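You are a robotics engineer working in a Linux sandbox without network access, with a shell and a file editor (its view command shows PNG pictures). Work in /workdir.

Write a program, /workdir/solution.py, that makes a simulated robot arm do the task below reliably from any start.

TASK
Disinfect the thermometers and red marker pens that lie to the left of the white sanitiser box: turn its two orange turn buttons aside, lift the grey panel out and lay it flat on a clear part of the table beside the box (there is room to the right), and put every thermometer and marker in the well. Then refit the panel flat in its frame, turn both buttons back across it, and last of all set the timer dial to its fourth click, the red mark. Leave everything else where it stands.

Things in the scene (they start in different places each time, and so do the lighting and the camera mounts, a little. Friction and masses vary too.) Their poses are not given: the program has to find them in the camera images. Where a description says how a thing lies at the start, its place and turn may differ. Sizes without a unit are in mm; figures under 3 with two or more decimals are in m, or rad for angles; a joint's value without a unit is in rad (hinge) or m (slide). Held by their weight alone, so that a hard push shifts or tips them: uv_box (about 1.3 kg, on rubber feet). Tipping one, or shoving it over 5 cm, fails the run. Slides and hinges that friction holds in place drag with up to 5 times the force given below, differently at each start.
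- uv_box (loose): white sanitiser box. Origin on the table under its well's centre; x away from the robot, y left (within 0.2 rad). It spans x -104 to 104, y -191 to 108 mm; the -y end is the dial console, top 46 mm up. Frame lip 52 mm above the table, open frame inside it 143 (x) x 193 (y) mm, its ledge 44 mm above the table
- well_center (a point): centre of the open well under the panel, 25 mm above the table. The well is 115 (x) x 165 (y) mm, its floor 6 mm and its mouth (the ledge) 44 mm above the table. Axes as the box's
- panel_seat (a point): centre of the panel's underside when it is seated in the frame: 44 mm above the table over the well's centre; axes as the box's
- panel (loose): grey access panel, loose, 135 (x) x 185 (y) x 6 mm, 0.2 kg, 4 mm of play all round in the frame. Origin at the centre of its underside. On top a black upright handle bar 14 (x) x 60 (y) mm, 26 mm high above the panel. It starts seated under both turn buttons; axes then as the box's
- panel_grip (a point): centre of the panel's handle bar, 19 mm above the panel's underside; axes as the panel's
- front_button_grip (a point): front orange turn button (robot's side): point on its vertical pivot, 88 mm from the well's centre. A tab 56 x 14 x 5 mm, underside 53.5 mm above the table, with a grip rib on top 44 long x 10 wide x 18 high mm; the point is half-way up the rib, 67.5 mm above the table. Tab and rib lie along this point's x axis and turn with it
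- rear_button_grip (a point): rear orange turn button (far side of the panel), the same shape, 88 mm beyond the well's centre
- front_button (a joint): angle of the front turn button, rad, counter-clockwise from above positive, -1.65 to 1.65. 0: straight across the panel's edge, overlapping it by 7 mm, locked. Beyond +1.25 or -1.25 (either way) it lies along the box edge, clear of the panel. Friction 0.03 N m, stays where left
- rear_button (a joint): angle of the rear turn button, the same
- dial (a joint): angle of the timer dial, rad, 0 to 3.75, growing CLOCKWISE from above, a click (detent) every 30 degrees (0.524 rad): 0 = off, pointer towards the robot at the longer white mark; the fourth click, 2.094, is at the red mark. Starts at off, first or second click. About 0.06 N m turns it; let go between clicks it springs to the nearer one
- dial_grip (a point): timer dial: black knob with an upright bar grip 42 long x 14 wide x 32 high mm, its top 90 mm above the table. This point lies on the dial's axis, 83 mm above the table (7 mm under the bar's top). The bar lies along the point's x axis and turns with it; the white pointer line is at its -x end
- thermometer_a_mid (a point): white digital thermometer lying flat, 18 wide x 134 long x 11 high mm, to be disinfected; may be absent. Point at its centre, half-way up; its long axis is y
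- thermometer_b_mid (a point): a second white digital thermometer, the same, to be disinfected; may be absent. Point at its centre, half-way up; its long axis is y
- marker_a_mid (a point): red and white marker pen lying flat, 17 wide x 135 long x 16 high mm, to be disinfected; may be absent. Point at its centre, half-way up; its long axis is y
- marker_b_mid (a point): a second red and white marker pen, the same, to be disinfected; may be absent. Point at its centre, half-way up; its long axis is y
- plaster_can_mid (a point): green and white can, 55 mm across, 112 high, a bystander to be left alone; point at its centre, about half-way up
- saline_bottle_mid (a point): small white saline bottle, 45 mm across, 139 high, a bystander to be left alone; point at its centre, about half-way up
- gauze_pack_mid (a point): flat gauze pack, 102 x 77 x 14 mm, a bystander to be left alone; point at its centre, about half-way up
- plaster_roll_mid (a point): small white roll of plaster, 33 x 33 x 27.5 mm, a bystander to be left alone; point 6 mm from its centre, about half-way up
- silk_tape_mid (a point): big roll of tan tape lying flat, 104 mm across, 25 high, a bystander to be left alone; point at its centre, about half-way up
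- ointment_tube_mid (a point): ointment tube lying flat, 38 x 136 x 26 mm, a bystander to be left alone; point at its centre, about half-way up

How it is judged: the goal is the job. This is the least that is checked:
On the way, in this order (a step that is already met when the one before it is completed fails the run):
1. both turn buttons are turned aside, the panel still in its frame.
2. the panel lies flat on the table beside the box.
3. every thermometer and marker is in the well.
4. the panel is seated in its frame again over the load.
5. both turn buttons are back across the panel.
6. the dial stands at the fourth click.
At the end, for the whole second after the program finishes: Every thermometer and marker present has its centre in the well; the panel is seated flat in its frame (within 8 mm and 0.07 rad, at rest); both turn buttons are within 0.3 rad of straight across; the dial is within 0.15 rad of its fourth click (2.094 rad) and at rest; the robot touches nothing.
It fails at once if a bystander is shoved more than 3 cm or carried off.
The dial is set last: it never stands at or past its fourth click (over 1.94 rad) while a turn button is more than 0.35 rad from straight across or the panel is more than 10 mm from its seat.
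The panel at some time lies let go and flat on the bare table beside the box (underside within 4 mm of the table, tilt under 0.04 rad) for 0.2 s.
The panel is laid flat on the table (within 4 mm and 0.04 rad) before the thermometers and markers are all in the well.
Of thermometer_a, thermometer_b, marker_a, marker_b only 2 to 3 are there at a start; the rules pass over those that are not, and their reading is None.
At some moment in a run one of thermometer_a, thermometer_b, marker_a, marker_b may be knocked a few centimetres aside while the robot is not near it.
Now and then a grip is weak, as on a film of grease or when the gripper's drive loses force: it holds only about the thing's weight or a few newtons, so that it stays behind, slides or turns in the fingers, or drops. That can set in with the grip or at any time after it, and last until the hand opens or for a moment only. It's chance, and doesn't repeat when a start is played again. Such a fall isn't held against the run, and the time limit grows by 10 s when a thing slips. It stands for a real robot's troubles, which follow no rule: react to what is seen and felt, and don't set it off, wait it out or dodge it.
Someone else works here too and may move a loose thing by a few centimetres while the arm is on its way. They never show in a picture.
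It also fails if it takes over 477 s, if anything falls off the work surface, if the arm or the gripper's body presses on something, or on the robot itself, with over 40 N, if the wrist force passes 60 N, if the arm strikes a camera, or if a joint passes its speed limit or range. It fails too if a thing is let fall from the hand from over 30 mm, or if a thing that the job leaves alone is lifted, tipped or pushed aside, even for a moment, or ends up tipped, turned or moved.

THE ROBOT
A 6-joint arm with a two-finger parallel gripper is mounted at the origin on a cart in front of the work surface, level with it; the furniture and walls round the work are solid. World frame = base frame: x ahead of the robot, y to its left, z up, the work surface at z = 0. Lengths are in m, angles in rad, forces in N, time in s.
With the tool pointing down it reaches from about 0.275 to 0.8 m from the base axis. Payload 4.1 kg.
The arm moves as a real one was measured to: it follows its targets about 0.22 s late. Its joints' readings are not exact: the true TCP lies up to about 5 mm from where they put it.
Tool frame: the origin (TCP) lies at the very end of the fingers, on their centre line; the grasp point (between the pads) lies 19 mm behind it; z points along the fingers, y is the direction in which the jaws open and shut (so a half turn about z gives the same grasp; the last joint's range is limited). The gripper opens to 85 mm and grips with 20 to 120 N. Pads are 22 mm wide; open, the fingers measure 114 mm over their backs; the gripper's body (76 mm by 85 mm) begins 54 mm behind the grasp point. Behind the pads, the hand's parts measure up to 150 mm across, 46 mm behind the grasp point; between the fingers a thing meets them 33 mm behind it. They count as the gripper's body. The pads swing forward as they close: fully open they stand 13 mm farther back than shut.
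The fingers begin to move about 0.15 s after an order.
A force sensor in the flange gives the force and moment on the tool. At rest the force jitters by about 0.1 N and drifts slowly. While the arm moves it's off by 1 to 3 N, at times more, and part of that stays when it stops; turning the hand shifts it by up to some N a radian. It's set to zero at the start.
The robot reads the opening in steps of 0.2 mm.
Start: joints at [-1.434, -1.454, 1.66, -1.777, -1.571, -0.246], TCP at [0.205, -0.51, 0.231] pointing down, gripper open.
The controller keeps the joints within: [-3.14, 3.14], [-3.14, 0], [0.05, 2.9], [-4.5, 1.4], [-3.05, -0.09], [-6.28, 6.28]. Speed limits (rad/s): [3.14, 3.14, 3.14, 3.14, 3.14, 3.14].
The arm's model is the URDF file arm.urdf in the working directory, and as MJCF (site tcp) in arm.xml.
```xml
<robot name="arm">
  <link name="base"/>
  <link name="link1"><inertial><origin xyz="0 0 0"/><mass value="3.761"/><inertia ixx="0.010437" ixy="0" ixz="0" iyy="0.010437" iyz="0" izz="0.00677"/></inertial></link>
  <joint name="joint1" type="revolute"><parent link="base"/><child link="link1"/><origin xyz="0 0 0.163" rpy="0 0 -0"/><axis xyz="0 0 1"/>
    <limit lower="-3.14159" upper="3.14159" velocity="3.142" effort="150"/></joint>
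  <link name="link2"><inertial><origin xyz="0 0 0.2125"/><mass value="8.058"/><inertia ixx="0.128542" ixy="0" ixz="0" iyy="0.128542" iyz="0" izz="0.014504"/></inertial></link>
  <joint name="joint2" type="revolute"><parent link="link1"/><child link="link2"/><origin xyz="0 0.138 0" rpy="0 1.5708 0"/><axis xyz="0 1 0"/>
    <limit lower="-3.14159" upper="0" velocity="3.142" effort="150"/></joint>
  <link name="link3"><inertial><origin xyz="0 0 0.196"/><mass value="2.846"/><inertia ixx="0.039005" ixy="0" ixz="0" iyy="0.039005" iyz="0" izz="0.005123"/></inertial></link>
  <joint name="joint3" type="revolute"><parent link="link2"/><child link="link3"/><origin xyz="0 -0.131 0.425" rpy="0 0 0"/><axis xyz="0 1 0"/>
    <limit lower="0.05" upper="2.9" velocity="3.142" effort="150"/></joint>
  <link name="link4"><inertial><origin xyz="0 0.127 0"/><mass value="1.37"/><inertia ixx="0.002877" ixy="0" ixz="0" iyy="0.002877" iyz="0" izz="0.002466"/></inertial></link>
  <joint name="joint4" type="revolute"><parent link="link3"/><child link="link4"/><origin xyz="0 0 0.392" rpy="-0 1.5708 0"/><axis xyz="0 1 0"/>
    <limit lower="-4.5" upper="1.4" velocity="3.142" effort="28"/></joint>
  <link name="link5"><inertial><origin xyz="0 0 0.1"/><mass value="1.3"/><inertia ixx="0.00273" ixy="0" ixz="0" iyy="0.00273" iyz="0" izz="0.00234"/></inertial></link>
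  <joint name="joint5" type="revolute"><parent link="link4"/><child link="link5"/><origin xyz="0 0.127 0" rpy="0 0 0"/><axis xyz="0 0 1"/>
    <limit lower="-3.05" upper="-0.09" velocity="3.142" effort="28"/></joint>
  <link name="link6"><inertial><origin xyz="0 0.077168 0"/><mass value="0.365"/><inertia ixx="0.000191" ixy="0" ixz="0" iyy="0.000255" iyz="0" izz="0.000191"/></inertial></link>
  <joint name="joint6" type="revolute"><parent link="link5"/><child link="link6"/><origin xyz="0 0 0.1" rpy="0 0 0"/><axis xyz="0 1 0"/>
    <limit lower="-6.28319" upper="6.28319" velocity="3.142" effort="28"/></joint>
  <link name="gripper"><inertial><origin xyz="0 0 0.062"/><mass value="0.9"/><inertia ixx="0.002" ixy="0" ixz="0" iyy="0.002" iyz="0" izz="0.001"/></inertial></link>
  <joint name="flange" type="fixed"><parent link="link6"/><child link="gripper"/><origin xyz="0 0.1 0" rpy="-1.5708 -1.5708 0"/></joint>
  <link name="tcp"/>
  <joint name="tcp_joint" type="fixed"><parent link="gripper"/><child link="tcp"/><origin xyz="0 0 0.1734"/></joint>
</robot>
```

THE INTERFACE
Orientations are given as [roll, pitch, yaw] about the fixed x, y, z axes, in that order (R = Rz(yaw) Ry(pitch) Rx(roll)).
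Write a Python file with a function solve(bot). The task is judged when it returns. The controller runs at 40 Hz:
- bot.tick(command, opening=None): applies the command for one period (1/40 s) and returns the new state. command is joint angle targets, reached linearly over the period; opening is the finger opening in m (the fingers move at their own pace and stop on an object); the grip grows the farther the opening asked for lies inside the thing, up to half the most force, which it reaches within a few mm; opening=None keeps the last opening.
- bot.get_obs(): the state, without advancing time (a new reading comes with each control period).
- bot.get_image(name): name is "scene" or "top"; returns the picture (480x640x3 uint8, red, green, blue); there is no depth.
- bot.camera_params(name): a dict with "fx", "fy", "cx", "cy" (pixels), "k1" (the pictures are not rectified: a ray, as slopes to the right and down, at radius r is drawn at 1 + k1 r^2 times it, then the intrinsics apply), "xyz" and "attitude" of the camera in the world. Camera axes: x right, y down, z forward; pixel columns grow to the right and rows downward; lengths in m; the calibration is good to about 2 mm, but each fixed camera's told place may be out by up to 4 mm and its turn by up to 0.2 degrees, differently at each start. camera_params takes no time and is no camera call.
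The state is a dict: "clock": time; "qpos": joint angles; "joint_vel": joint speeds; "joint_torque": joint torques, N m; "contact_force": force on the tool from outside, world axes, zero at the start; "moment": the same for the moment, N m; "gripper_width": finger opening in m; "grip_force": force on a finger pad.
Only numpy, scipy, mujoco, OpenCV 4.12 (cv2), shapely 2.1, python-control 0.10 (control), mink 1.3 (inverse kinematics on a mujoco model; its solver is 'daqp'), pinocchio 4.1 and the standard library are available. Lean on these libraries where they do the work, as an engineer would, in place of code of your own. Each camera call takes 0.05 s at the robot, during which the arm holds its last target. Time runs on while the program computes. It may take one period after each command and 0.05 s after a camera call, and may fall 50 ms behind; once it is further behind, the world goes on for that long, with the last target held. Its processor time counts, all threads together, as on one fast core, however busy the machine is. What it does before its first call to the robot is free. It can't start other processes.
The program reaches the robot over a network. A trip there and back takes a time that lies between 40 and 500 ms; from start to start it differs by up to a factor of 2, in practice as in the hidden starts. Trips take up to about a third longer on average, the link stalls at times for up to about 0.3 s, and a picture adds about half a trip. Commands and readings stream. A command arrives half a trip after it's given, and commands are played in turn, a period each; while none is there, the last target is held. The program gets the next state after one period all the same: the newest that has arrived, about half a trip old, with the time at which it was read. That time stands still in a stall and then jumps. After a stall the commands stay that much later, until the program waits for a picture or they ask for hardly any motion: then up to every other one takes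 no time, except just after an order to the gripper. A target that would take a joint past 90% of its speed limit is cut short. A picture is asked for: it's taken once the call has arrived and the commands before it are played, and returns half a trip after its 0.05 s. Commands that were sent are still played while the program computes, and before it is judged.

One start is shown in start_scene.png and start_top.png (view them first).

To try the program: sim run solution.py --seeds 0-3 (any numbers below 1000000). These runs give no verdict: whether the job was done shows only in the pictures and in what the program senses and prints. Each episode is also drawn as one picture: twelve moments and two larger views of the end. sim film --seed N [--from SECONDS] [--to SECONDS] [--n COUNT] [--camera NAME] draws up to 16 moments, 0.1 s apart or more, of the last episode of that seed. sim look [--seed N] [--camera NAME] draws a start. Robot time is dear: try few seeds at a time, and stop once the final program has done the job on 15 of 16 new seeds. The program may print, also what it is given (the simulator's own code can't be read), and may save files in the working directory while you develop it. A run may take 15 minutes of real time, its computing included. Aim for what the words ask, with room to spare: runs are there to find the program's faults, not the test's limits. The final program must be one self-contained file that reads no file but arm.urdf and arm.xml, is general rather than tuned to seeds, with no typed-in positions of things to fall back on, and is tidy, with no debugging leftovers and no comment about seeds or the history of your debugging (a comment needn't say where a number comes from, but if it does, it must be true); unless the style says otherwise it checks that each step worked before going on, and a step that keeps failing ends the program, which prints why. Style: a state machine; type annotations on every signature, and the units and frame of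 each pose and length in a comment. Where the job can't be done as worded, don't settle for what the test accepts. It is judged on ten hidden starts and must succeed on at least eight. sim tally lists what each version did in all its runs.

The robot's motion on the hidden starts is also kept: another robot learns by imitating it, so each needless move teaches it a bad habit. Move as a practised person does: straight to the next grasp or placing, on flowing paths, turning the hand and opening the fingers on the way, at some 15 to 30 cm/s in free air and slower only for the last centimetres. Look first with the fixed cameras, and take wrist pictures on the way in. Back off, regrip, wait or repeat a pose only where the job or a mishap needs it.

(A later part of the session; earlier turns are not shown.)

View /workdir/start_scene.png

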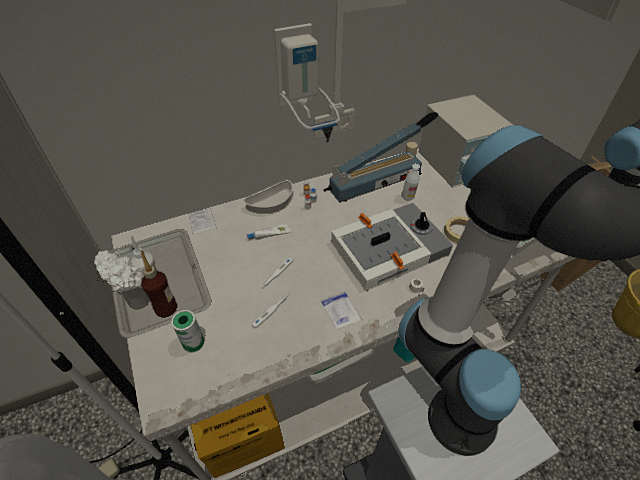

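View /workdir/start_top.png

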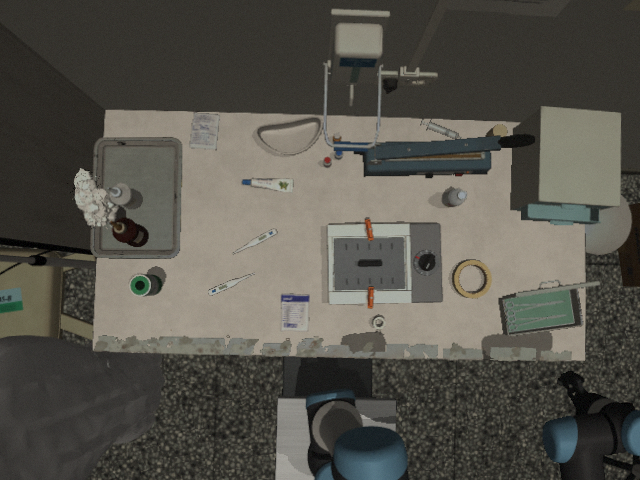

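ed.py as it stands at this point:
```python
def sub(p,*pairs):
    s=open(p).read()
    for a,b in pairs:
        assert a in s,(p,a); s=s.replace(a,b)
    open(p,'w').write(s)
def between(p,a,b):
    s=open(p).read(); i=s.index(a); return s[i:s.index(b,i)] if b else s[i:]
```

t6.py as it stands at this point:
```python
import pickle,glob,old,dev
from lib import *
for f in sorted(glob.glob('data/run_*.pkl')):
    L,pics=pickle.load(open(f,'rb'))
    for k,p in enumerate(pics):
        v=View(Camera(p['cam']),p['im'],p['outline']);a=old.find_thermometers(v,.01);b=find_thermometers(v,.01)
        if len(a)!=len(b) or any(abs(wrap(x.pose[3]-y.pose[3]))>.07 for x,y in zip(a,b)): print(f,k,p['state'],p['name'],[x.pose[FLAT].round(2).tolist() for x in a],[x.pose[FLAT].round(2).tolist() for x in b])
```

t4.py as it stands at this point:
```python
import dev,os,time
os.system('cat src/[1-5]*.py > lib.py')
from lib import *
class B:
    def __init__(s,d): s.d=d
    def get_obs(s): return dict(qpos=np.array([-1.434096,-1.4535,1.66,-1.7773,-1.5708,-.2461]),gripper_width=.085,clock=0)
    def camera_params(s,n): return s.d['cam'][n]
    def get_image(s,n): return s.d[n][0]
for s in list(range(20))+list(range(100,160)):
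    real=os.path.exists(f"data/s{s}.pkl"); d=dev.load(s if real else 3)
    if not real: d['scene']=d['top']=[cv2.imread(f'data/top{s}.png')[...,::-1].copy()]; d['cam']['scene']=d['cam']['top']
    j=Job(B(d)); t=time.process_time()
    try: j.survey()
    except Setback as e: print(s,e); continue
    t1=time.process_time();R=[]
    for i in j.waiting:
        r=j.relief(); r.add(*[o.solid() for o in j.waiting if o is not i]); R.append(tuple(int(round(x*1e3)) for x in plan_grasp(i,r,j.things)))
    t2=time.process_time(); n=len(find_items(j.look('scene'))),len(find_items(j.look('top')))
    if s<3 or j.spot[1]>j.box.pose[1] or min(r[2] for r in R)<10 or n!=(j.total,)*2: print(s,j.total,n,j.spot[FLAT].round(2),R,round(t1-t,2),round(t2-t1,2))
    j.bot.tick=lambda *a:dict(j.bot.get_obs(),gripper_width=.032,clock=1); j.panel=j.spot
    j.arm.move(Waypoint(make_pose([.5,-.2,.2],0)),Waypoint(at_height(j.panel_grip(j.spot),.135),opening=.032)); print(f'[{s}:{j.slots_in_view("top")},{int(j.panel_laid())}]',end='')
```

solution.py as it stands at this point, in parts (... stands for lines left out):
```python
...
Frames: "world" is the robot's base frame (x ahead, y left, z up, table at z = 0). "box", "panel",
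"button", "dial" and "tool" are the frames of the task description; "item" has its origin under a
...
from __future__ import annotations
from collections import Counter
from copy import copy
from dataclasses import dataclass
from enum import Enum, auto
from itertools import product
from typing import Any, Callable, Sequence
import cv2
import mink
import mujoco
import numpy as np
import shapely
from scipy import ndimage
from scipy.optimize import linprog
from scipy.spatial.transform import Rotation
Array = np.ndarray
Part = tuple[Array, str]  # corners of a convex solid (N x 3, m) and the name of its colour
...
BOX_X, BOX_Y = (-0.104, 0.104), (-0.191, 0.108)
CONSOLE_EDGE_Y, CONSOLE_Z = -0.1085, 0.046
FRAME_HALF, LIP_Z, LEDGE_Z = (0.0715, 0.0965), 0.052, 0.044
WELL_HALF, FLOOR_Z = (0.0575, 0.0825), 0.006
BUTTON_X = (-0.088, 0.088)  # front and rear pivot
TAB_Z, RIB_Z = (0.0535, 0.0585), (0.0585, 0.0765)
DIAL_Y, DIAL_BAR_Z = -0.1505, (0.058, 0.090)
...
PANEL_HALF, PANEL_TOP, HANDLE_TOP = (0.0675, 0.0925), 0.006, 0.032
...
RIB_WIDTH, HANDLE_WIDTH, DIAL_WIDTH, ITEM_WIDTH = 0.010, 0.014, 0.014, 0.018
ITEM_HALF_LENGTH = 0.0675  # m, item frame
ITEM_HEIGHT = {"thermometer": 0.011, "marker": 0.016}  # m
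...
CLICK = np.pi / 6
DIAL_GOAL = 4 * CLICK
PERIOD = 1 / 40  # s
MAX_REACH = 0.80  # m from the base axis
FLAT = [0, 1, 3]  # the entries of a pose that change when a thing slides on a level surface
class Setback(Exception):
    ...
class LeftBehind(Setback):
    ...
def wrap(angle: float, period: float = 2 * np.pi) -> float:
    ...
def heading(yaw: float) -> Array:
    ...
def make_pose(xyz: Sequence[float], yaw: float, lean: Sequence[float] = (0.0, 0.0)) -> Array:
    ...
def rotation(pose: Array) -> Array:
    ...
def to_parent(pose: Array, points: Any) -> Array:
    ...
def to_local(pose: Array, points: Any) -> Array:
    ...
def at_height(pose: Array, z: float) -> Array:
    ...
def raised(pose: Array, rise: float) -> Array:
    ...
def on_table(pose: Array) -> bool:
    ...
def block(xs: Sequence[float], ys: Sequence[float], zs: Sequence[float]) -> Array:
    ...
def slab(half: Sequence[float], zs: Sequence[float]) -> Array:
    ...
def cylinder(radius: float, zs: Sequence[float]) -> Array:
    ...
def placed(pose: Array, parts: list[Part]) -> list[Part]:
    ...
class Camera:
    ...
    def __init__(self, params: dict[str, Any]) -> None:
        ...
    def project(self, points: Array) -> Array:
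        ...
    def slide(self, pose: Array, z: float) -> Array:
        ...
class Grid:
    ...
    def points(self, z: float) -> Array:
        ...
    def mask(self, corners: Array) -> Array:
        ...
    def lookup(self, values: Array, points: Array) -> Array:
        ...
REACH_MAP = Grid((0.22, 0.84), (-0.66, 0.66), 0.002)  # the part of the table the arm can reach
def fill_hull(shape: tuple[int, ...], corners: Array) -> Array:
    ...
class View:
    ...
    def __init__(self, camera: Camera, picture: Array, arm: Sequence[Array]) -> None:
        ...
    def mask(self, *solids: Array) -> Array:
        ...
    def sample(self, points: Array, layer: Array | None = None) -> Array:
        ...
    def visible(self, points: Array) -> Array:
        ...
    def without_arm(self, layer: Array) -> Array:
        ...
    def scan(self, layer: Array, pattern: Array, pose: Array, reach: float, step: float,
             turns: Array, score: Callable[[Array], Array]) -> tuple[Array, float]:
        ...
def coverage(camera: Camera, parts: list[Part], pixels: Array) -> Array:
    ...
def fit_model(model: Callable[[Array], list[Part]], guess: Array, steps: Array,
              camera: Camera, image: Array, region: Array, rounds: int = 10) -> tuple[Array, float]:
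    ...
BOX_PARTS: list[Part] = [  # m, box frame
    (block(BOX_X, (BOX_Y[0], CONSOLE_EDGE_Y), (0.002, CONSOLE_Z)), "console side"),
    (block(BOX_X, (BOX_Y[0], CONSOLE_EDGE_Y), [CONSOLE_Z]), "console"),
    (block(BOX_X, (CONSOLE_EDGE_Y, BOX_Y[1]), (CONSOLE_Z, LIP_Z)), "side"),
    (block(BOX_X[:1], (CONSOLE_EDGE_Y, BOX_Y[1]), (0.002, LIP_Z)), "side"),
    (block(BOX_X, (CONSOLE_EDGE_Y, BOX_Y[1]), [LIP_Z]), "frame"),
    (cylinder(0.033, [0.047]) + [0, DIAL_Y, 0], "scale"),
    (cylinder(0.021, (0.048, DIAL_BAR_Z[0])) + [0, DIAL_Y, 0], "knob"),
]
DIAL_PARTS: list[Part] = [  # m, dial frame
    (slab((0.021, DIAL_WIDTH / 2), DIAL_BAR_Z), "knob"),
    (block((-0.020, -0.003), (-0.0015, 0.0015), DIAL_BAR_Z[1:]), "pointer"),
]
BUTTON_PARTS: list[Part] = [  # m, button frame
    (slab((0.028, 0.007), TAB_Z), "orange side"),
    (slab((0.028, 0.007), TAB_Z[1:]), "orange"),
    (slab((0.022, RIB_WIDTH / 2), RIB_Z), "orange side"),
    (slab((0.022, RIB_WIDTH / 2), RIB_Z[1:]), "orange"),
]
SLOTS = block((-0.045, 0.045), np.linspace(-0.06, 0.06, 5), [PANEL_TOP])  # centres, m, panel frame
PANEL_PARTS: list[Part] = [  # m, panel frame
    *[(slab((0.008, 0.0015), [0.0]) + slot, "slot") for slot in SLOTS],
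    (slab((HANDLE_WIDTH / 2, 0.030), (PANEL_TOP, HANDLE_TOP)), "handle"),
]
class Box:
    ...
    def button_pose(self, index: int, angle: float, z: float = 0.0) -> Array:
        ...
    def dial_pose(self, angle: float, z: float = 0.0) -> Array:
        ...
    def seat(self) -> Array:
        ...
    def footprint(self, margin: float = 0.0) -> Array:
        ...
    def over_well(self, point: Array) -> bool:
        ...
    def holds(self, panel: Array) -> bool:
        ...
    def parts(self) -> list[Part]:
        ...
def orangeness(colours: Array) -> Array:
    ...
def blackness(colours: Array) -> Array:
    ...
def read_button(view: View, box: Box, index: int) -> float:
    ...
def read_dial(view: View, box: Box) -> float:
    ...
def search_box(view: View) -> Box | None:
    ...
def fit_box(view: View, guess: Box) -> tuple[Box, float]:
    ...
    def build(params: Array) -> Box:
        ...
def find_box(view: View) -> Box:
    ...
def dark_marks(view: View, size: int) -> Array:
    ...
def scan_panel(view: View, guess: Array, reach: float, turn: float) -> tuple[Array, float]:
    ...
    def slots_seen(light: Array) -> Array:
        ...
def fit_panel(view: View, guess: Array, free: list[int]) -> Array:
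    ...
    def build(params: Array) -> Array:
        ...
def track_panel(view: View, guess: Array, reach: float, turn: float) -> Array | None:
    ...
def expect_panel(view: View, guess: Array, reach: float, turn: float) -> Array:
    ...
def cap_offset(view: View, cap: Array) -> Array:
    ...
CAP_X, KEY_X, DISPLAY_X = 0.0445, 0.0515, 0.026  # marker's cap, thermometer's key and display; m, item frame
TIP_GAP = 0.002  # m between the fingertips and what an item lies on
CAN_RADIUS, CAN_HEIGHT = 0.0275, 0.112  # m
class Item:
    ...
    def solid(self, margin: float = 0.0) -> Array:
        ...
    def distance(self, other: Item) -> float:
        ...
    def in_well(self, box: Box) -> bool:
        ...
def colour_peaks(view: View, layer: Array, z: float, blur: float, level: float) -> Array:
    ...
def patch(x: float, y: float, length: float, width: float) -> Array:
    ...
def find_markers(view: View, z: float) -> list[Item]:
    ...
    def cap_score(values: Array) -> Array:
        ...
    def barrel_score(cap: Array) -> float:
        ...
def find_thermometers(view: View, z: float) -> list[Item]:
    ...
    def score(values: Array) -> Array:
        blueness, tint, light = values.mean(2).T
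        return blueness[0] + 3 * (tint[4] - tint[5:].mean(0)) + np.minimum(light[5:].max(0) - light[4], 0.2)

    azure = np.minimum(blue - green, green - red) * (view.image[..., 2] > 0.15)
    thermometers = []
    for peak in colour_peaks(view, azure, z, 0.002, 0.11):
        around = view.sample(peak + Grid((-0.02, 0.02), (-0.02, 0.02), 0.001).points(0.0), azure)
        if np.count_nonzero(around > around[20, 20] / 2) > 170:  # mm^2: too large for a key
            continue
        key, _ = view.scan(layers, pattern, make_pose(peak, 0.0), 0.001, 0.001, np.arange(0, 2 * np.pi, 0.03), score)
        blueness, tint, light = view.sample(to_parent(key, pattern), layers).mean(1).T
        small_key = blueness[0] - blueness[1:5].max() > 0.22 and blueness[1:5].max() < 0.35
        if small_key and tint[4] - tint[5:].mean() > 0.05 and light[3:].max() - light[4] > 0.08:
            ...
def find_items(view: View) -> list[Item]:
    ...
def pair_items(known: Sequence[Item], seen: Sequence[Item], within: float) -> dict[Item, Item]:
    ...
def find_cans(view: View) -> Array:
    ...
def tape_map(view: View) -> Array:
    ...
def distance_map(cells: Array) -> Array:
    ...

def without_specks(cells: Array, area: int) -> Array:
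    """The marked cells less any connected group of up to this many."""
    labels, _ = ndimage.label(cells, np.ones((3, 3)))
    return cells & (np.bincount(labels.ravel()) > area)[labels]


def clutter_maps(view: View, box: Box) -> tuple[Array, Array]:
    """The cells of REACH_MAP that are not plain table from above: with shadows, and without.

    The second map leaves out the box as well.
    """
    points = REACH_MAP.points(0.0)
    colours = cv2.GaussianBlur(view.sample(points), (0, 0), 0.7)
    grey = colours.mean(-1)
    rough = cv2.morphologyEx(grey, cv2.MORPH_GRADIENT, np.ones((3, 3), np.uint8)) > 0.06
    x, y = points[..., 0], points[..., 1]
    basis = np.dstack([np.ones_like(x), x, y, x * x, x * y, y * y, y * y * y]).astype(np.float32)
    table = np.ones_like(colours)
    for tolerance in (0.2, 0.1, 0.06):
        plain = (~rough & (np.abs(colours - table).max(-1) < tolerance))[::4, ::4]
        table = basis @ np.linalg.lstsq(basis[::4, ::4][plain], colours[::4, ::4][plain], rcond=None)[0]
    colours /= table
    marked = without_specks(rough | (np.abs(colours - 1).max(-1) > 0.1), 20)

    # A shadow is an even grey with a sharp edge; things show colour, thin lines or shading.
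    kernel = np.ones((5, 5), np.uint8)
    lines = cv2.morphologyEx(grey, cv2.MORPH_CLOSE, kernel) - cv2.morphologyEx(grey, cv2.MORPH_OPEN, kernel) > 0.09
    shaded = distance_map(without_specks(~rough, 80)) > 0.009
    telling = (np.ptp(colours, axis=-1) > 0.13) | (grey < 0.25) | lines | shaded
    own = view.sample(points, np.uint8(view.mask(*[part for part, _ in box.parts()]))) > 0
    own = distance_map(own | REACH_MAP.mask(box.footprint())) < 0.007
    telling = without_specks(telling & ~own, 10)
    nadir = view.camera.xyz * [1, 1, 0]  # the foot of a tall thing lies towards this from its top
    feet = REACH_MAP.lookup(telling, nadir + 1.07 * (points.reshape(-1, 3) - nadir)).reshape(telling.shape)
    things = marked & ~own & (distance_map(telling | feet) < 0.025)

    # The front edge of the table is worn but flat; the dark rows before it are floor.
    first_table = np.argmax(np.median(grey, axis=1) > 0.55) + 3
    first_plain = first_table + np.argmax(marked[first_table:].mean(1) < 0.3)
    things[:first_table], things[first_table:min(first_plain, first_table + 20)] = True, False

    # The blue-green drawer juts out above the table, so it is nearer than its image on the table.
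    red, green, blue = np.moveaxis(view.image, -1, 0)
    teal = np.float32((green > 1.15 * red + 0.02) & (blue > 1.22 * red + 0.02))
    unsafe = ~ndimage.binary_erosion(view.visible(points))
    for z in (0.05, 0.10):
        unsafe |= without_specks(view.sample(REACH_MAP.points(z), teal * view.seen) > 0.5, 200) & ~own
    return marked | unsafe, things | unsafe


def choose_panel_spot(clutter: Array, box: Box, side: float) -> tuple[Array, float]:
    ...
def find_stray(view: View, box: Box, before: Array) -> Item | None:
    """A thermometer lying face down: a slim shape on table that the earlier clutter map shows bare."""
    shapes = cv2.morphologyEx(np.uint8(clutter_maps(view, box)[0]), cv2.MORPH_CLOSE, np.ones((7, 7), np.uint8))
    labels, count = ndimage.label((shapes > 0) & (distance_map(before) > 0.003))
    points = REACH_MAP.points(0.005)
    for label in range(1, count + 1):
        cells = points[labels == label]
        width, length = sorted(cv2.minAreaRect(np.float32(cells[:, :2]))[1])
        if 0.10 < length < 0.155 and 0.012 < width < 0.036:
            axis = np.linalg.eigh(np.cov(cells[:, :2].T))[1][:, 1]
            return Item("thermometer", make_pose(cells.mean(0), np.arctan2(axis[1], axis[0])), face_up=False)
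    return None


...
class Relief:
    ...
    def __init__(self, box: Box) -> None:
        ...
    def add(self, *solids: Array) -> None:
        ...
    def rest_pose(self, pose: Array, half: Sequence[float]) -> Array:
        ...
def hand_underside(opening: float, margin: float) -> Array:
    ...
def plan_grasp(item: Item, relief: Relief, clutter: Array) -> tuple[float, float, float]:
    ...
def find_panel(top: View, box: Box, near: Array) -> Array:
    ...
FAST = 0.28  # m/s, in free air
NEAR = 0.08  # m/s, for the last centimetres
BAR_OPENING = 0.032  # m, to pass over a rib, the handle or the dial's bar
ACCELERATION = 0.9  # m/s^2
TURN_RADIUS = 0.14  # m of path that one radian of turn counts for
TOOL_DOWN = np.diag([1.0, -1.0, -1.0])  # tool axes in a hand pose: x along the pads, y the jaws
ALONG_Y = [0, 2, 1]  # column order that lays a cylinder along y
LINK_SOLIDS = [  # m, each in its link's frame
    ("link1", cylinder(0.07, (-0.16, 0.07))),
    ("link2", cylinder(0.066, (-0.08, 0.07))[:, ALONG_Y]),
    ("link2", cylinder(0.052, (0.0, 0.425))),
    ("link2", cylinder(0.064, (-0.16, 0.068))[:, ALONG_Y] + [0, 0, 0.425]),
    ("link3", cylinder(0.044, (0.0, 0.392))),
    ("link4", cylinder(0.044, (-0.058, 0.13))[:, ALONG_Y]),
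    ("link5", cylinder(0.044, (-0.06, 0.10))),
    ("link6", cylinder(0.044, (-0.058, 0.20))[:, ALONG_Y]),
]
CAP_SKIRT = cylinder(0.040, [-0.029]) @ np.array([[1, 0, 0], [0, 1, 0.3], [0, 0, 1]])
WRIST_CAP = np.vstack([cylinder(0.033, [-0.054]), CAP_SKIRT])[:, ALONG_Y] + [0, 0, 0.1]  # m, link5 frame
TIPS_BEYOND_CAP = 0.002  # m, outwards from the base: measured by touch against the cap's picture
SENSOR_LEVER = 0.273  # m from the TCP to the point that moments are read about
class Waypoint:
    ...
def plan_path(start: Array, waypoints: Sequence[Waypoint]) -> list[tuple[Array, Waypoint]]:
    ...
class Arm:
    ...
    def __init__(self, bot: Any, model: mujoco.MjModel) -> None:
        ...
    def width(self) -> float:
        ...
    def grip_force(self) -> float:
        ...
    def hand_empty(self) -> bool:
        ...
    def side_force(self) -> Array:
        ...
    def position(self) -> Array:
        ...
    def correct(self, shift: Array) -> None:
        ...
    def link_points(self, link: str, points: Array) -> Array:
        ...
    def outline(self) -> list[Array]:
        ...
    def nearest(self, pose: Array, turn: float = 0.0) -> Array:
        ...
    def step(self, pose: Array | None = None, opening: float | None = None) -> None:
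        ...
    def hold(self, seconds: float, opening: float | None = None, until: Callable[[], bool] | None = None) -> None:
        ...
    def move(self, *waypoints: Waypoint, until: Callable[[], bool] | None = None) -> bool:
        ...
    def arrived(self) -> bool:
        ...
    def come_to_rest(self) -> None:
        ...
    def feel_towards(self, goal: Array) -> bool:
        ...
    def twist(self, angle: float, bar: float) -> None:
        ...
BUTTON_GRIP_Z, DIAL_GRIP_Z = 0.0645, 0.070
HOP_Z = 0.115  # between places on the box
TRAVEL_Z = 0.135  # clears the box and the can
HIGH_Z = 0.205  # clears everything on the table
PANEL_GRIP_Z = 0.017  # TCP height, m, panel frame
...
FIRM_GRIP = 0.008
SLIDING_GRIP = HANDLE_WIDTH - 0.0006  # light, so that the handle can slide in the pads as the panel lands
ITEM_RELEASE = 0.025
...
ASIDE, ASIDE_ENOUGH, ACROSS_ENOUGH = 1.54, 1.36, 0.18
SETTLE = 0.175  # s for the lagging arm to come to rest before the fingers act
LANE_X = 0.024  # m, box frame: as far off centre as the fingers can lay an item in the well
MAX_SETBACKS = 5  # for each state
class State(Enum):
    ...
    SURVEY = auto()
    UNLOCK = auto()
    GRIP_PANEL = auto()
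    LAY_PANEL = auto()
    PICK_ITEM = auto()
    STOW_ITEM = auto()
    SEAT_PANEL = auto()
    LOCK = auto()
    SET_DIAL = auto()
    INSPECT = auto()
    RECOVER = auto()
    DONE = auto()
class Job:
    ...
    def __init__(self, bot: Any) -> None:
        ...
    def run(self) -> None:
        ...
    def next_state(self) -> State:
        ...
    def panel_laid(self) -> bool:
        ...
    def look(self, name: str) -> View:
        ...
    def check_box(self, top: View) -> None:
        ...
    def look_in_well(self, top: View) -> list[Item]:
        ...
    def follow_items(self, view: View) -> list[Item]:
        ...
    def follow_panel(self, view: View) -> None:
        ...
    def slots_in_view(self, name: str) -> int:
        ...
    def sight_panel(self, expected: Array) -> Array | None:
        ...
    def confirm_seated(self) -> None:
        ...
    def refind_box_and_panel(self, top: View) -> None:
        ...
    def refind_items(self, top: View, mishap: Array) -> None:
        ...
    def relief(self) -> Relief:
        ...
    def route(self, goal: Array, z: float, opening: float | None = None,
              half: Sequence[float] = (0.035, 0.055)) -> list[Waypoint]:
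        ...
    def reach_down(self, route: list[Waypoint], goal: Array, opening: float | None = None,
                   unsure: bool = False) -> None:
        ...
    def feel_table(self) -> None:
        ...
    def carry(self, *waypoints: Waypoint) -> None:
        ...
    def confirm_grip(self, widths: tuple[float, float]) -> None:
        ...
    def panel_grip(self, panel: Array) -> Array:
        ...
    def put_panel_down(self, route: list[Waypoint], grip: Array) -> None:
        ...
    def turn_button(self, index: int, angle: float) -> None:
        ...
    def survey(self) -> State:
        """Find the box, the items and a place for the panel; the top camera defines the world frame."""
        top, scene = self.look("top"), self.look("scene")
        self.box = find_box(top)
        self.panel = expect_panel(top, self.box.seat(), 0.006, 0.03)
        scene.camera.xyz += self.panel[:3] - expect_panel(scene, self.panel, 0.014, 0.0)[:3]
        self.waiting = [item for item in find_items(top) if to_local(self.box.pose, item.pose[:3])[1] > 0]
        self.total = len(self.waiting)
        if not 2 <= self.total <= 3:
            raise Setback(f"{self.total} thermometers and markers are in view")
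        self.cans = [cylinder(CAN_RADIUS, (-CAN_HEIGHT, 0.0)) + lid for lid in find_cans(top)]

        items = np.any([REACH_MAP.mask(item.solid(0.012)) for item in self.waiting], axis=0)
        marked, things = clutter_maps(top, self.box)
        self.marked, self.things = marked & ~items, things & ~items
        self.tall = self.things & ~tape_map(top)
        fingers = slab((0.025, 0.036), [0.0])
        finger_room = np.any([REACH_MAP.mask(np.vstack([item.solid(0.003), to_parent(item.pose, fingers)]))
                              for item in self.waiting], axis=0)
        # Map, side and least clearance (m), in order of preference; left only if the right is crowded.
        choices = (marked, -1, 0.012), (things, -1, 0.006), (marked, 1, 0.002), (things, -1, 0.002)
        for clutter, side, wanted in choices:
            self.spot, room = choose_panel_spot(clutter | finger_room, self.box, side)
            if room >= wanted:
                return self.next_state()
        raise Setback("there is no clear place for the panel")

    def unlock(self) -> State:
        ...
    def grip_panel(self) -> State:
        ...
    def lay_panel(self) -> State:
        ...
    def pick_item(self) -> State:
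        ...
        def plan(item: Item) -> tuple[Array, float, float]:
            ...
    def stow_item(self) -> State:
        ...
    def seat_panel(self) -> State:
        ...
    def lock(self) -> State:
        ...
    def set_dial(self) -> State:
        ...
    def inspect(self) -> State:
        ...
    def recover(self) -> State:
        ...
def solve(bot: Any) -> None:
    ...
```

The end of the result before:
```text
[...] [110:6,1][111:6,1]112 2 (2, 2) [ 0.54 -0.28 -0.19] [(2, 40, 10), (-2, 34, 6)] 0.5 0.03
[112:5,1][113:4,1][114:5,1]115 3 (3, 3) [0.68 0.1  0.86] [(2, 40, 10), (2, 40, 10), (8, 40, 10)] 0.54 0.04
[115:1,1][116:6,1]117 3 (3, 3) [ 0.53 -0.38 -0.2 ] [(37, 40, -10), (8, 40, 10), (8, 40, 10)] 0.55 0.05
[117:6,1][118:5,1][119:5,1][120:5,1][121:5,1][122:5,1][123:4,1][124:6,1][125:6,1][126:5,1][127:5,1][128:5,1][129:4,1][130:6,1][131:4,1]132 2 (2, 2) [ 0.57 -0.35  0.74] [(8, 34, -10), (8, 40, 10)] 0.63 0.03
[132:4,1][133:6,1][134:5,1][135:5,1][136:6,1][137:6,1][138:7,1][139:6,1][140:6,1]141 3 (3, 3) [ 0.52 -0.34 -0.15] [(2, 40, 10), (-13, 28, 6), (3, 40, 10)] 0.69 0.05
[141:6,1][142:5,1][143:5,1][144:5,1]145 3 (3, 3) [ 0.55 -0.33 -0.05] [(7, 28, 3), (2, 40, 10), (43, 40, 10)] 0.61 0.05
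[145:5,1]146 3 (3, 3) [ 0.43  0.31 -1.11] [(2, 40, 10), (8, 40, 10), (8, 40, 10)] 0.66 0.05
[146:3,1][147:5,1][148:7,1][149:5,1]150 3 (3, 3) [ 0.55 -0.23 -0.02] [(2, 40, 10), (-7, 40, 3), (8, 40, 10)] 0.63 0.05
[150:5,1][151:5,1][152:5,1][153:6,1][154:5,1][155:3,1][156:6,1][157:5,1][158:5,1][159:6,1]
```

```bash
cd /workdir; python3 - <<'E'
from ed import *
sub('src/3_items.py',('''        if small_key and tint[4] - tint[5:].mean() > 0.05 and light[3:].max() - light[4] > 0.08:''','''        indigo = -tint[0] > 0.68 * blueness[0]  # the print on the gauze pack
        has_display = tint[4] - tint[5:].mean() > 0.05 and light[3:].max() - light[4] > 0.08
        if small_key and has_display and not indigo:'''),
('def clutter_maps(view: View, box: Box)','def clutter_maps(view: View, box: Box, items: Sequence[Item])'),('leaves out the box as well','leaves out the box and the items as well'),
('''    own = view.sample(points, np.uint8(view.mask(*[part for part, _ in box.parts()]))) > 0
''','''    known = [part for part, _ in box.parts()] + [item.solid(0.003) for item in items]
    own = view.sample(points, np.uint8(view.mask(*known))) > 0
'''),('clutter_maps(view, box)[0]','clutter_maps(view, box, [])[0]'))
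sub('src/5_job.py',('clutter_maps(top, self.box)','clutter_maps(top, self.box, self.waiting)'))
E
cat src/[1-5]*.py > solution.py; cp solution.py lib.py; python3 -m pyflakes solution.py; python3 t6.py | cut -c1-220; OMP_NUM_THREADS=1 python3 t4.py | sed 's/\[[0-9]*:[0-9],1\]//g'; echo; md5sum solution.py; sim run solution.py --seeds 400-403
```

```text
data/run_13.pkl 5 pick_item scene [[0.36, 0.18, 5.19], [0.36, 0.37, 5.16], [0.51, 0.3, 0.78]] [[0.36, 0.37, 5.16], [0.51, 0.3, 0.75]]
data/run_13.pkl 7 pick_item scene [[0.39, 0.21, 4.38], [0.36, 0.37, 5.16], [0.57, 0.1, 1.44], [0.86, 0.04, 3.72]] [[0.36, 0.37, 5.16], [0.57, 0.1, 1.44], [0.86, 0.04, 3.72]]
data/run_2.pkl 5 pick_item scene [[0.41, 0.13, 5.04], [0.56, 0.39, 5.94]] [[0.56, 0.39, 5.94]]
data/run_200.pkl 4 grip_panel scene [[0.37, 0.09, 4.62], [0.47, 0.35, 2.82], [0.85, 0.04, 3.78]] [[0.47, 0.35, 2.82], [0.85, 0.04, 3.78]]
data/run_200.pkl 15 seat_panel scene [[0.37, 0.09, 4.62]] []
data/run_202.pkl 11 seat_panel scene [[0.4, 0.12, 5.22], [0.86, 0.03, 3.63]] [[0.85, 0.04, 3.96]]
data/run_203.pkl 1 survey scene [[0.36, 0.41, 1.95], [0.37, 0.14, 5.34], [0.6, 0.21, 1.35], [0.86, 0.04, 3.69]] [[0.36, 0.41, 1.95], [0.6, 0.21, 1.35], [0.86, 0.04, 3.69]]
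data/run_203.pkl 5 pick_item scene [[0.35, 0.42, 1.95], [0.36, 0.15, 5.37], [0.59, 0.22, 1.38]] [[0.35, 0.42, 1.95], [0.59, 0.22, 1.38], [0.81, 0.06, 4.65]]
data/run_302.pkl 5 pick_item scene [[0.54, 0.32, 2.61]] [[0.54, 0.32, 2.64], [0.52, 0.22, 1.8]]
data/run_302.pkl 7 pick_item scene [[0.54, 0.32, 2.61]] [[0.54, 0.32, 2.64], [0.52, 0.22, 1.8]]
data/run_302.pkl 11 pick_item scene [] [[0.54, 0.32, 2.61]]
data/run_303.pkl 5 pick_item scene [] [[0.62, 0.3, 1.5]]
0 3 (3, 3) [ 0.56 -0.37 -0.2 ] [(2, 40, 10), (8, 40, 10), (8, 40, 10)] 0.55 0.04
1 3 (3, 3) [ 0.57 -0.25  0.07] [(2, 40, 10), (2, 40, 10), (8, 40, 10)] 0.66 0.04
2 3 (3, 3) [ 0.55 -0.42  0.05] [(2, 40, 10), (-13, 40, 10), (8, 40, 10)] 0.57 0.05
3 3 (3, 3) [ 0.58 -0.36  0.45] [(2, 28, 6), (2, 40, 10), (8, 40, 10)] 0.59 0.05
112 2 (2, 2) [ 0.54 -0.28 -0.19] [(2, 40, 10), (-2, 34, 6)] 0.66 0.03
115 3 (3, 3) [0.68 0.1  0.86] [(2, 40, 10), (2, 40, 10), (8, 40, 10)] 0.55 0.05
132 2 (2, 2) [ 0.57 -0.35  0.74] [(8, 34, -10), (8, 40, 10)] 0.61 0.03
141 3 (3, 3) [ 0.52 -0.34 -0.15] [(2, 40, 10), (-13, 28, 6), (8, 40, 10)] 0.68 0.05
145 3 (3, 3) [ 0.55 -0.33 -0.05] [(7, 28, 3), (2, 40, 10), (43, 40, 10)] 0.64 0.05
146 3 (3, 3) [ 0.43  0.31 -1.11] [(2, 40, 10), (8, 40, 10), (8, 40, 10)] 0.63 0.04
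150 3 (3, 3) [ 0.55 -0.23 -0.02] [(2, 40, 10), (-7, 40, 3), (8, 40, 10)] 0.67 0.05

0e9783cf11d3e2092bac5bc0394c41dc  solution.py
seed 400: ran (72.53 s, 0.75 s of it while the program computed)
  peaks (forces smoothed over 0.04 s; joint_speed as a share of its limit): {'wrist_N': 32.28, 'joint_speed': 0.51}; upsets: ['marker_a knocked at 69.9 s']
  printed:
    Done: 2 items in the well, panel locked, dial at 2.14 rad.
seed 401: ran (62.86 s, 0.71 s of it while the program computed)
  peaks (forces smoothed over 0.04 s; joint_speed as a share of its limit): {'wrist_N': 28.25, 'joint_speed': 0.52}; upsets: ['thermometer_a was moved 19 mm at 21.6 s']
  printed:
    Done: 2 items in the well, panel locked, dial at 2.11 rad.
seed 402: ran (74.29 s, 0.75 s of it while the program computed)
  peaks (forces smoothed over 0.04 s; joint_speed as a share of its limit): {'wrist_N': 17.44, 'joint_speed': 0.49}; upsets: ['thermometer_a was moved 20 mm at 4.7 s']
  printed:
    Done: 3 items in the well, panel locked, dial at 2.06 rad.
seed 403: ran (79.26 s, 0.76 s of it while the program computed)
  peaks (forces smoothed over 0.04 s; joint_speed as a share of its limit): {'wrist_N': 28.56, 'joint_speed': 0.51}; upsets: ['thermometer_a knocked at 8.0 s', 'thermometer_a was moved 28 mm at 23.9 s']
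  printed:
    Done: 3 items in the well, panel locked, dial at 2.14 rad.
seed 400 drawn, picture: /workdir/pics/film_49_400.png
seed 401 drawn, picture: /workdir/pics/film_49_401.png
seed 402 drawn, picture: /workdir/pics/film_49_402.png
seed 403 drawn, picture: /workdir/pics/film_49_403.png
4 run
```

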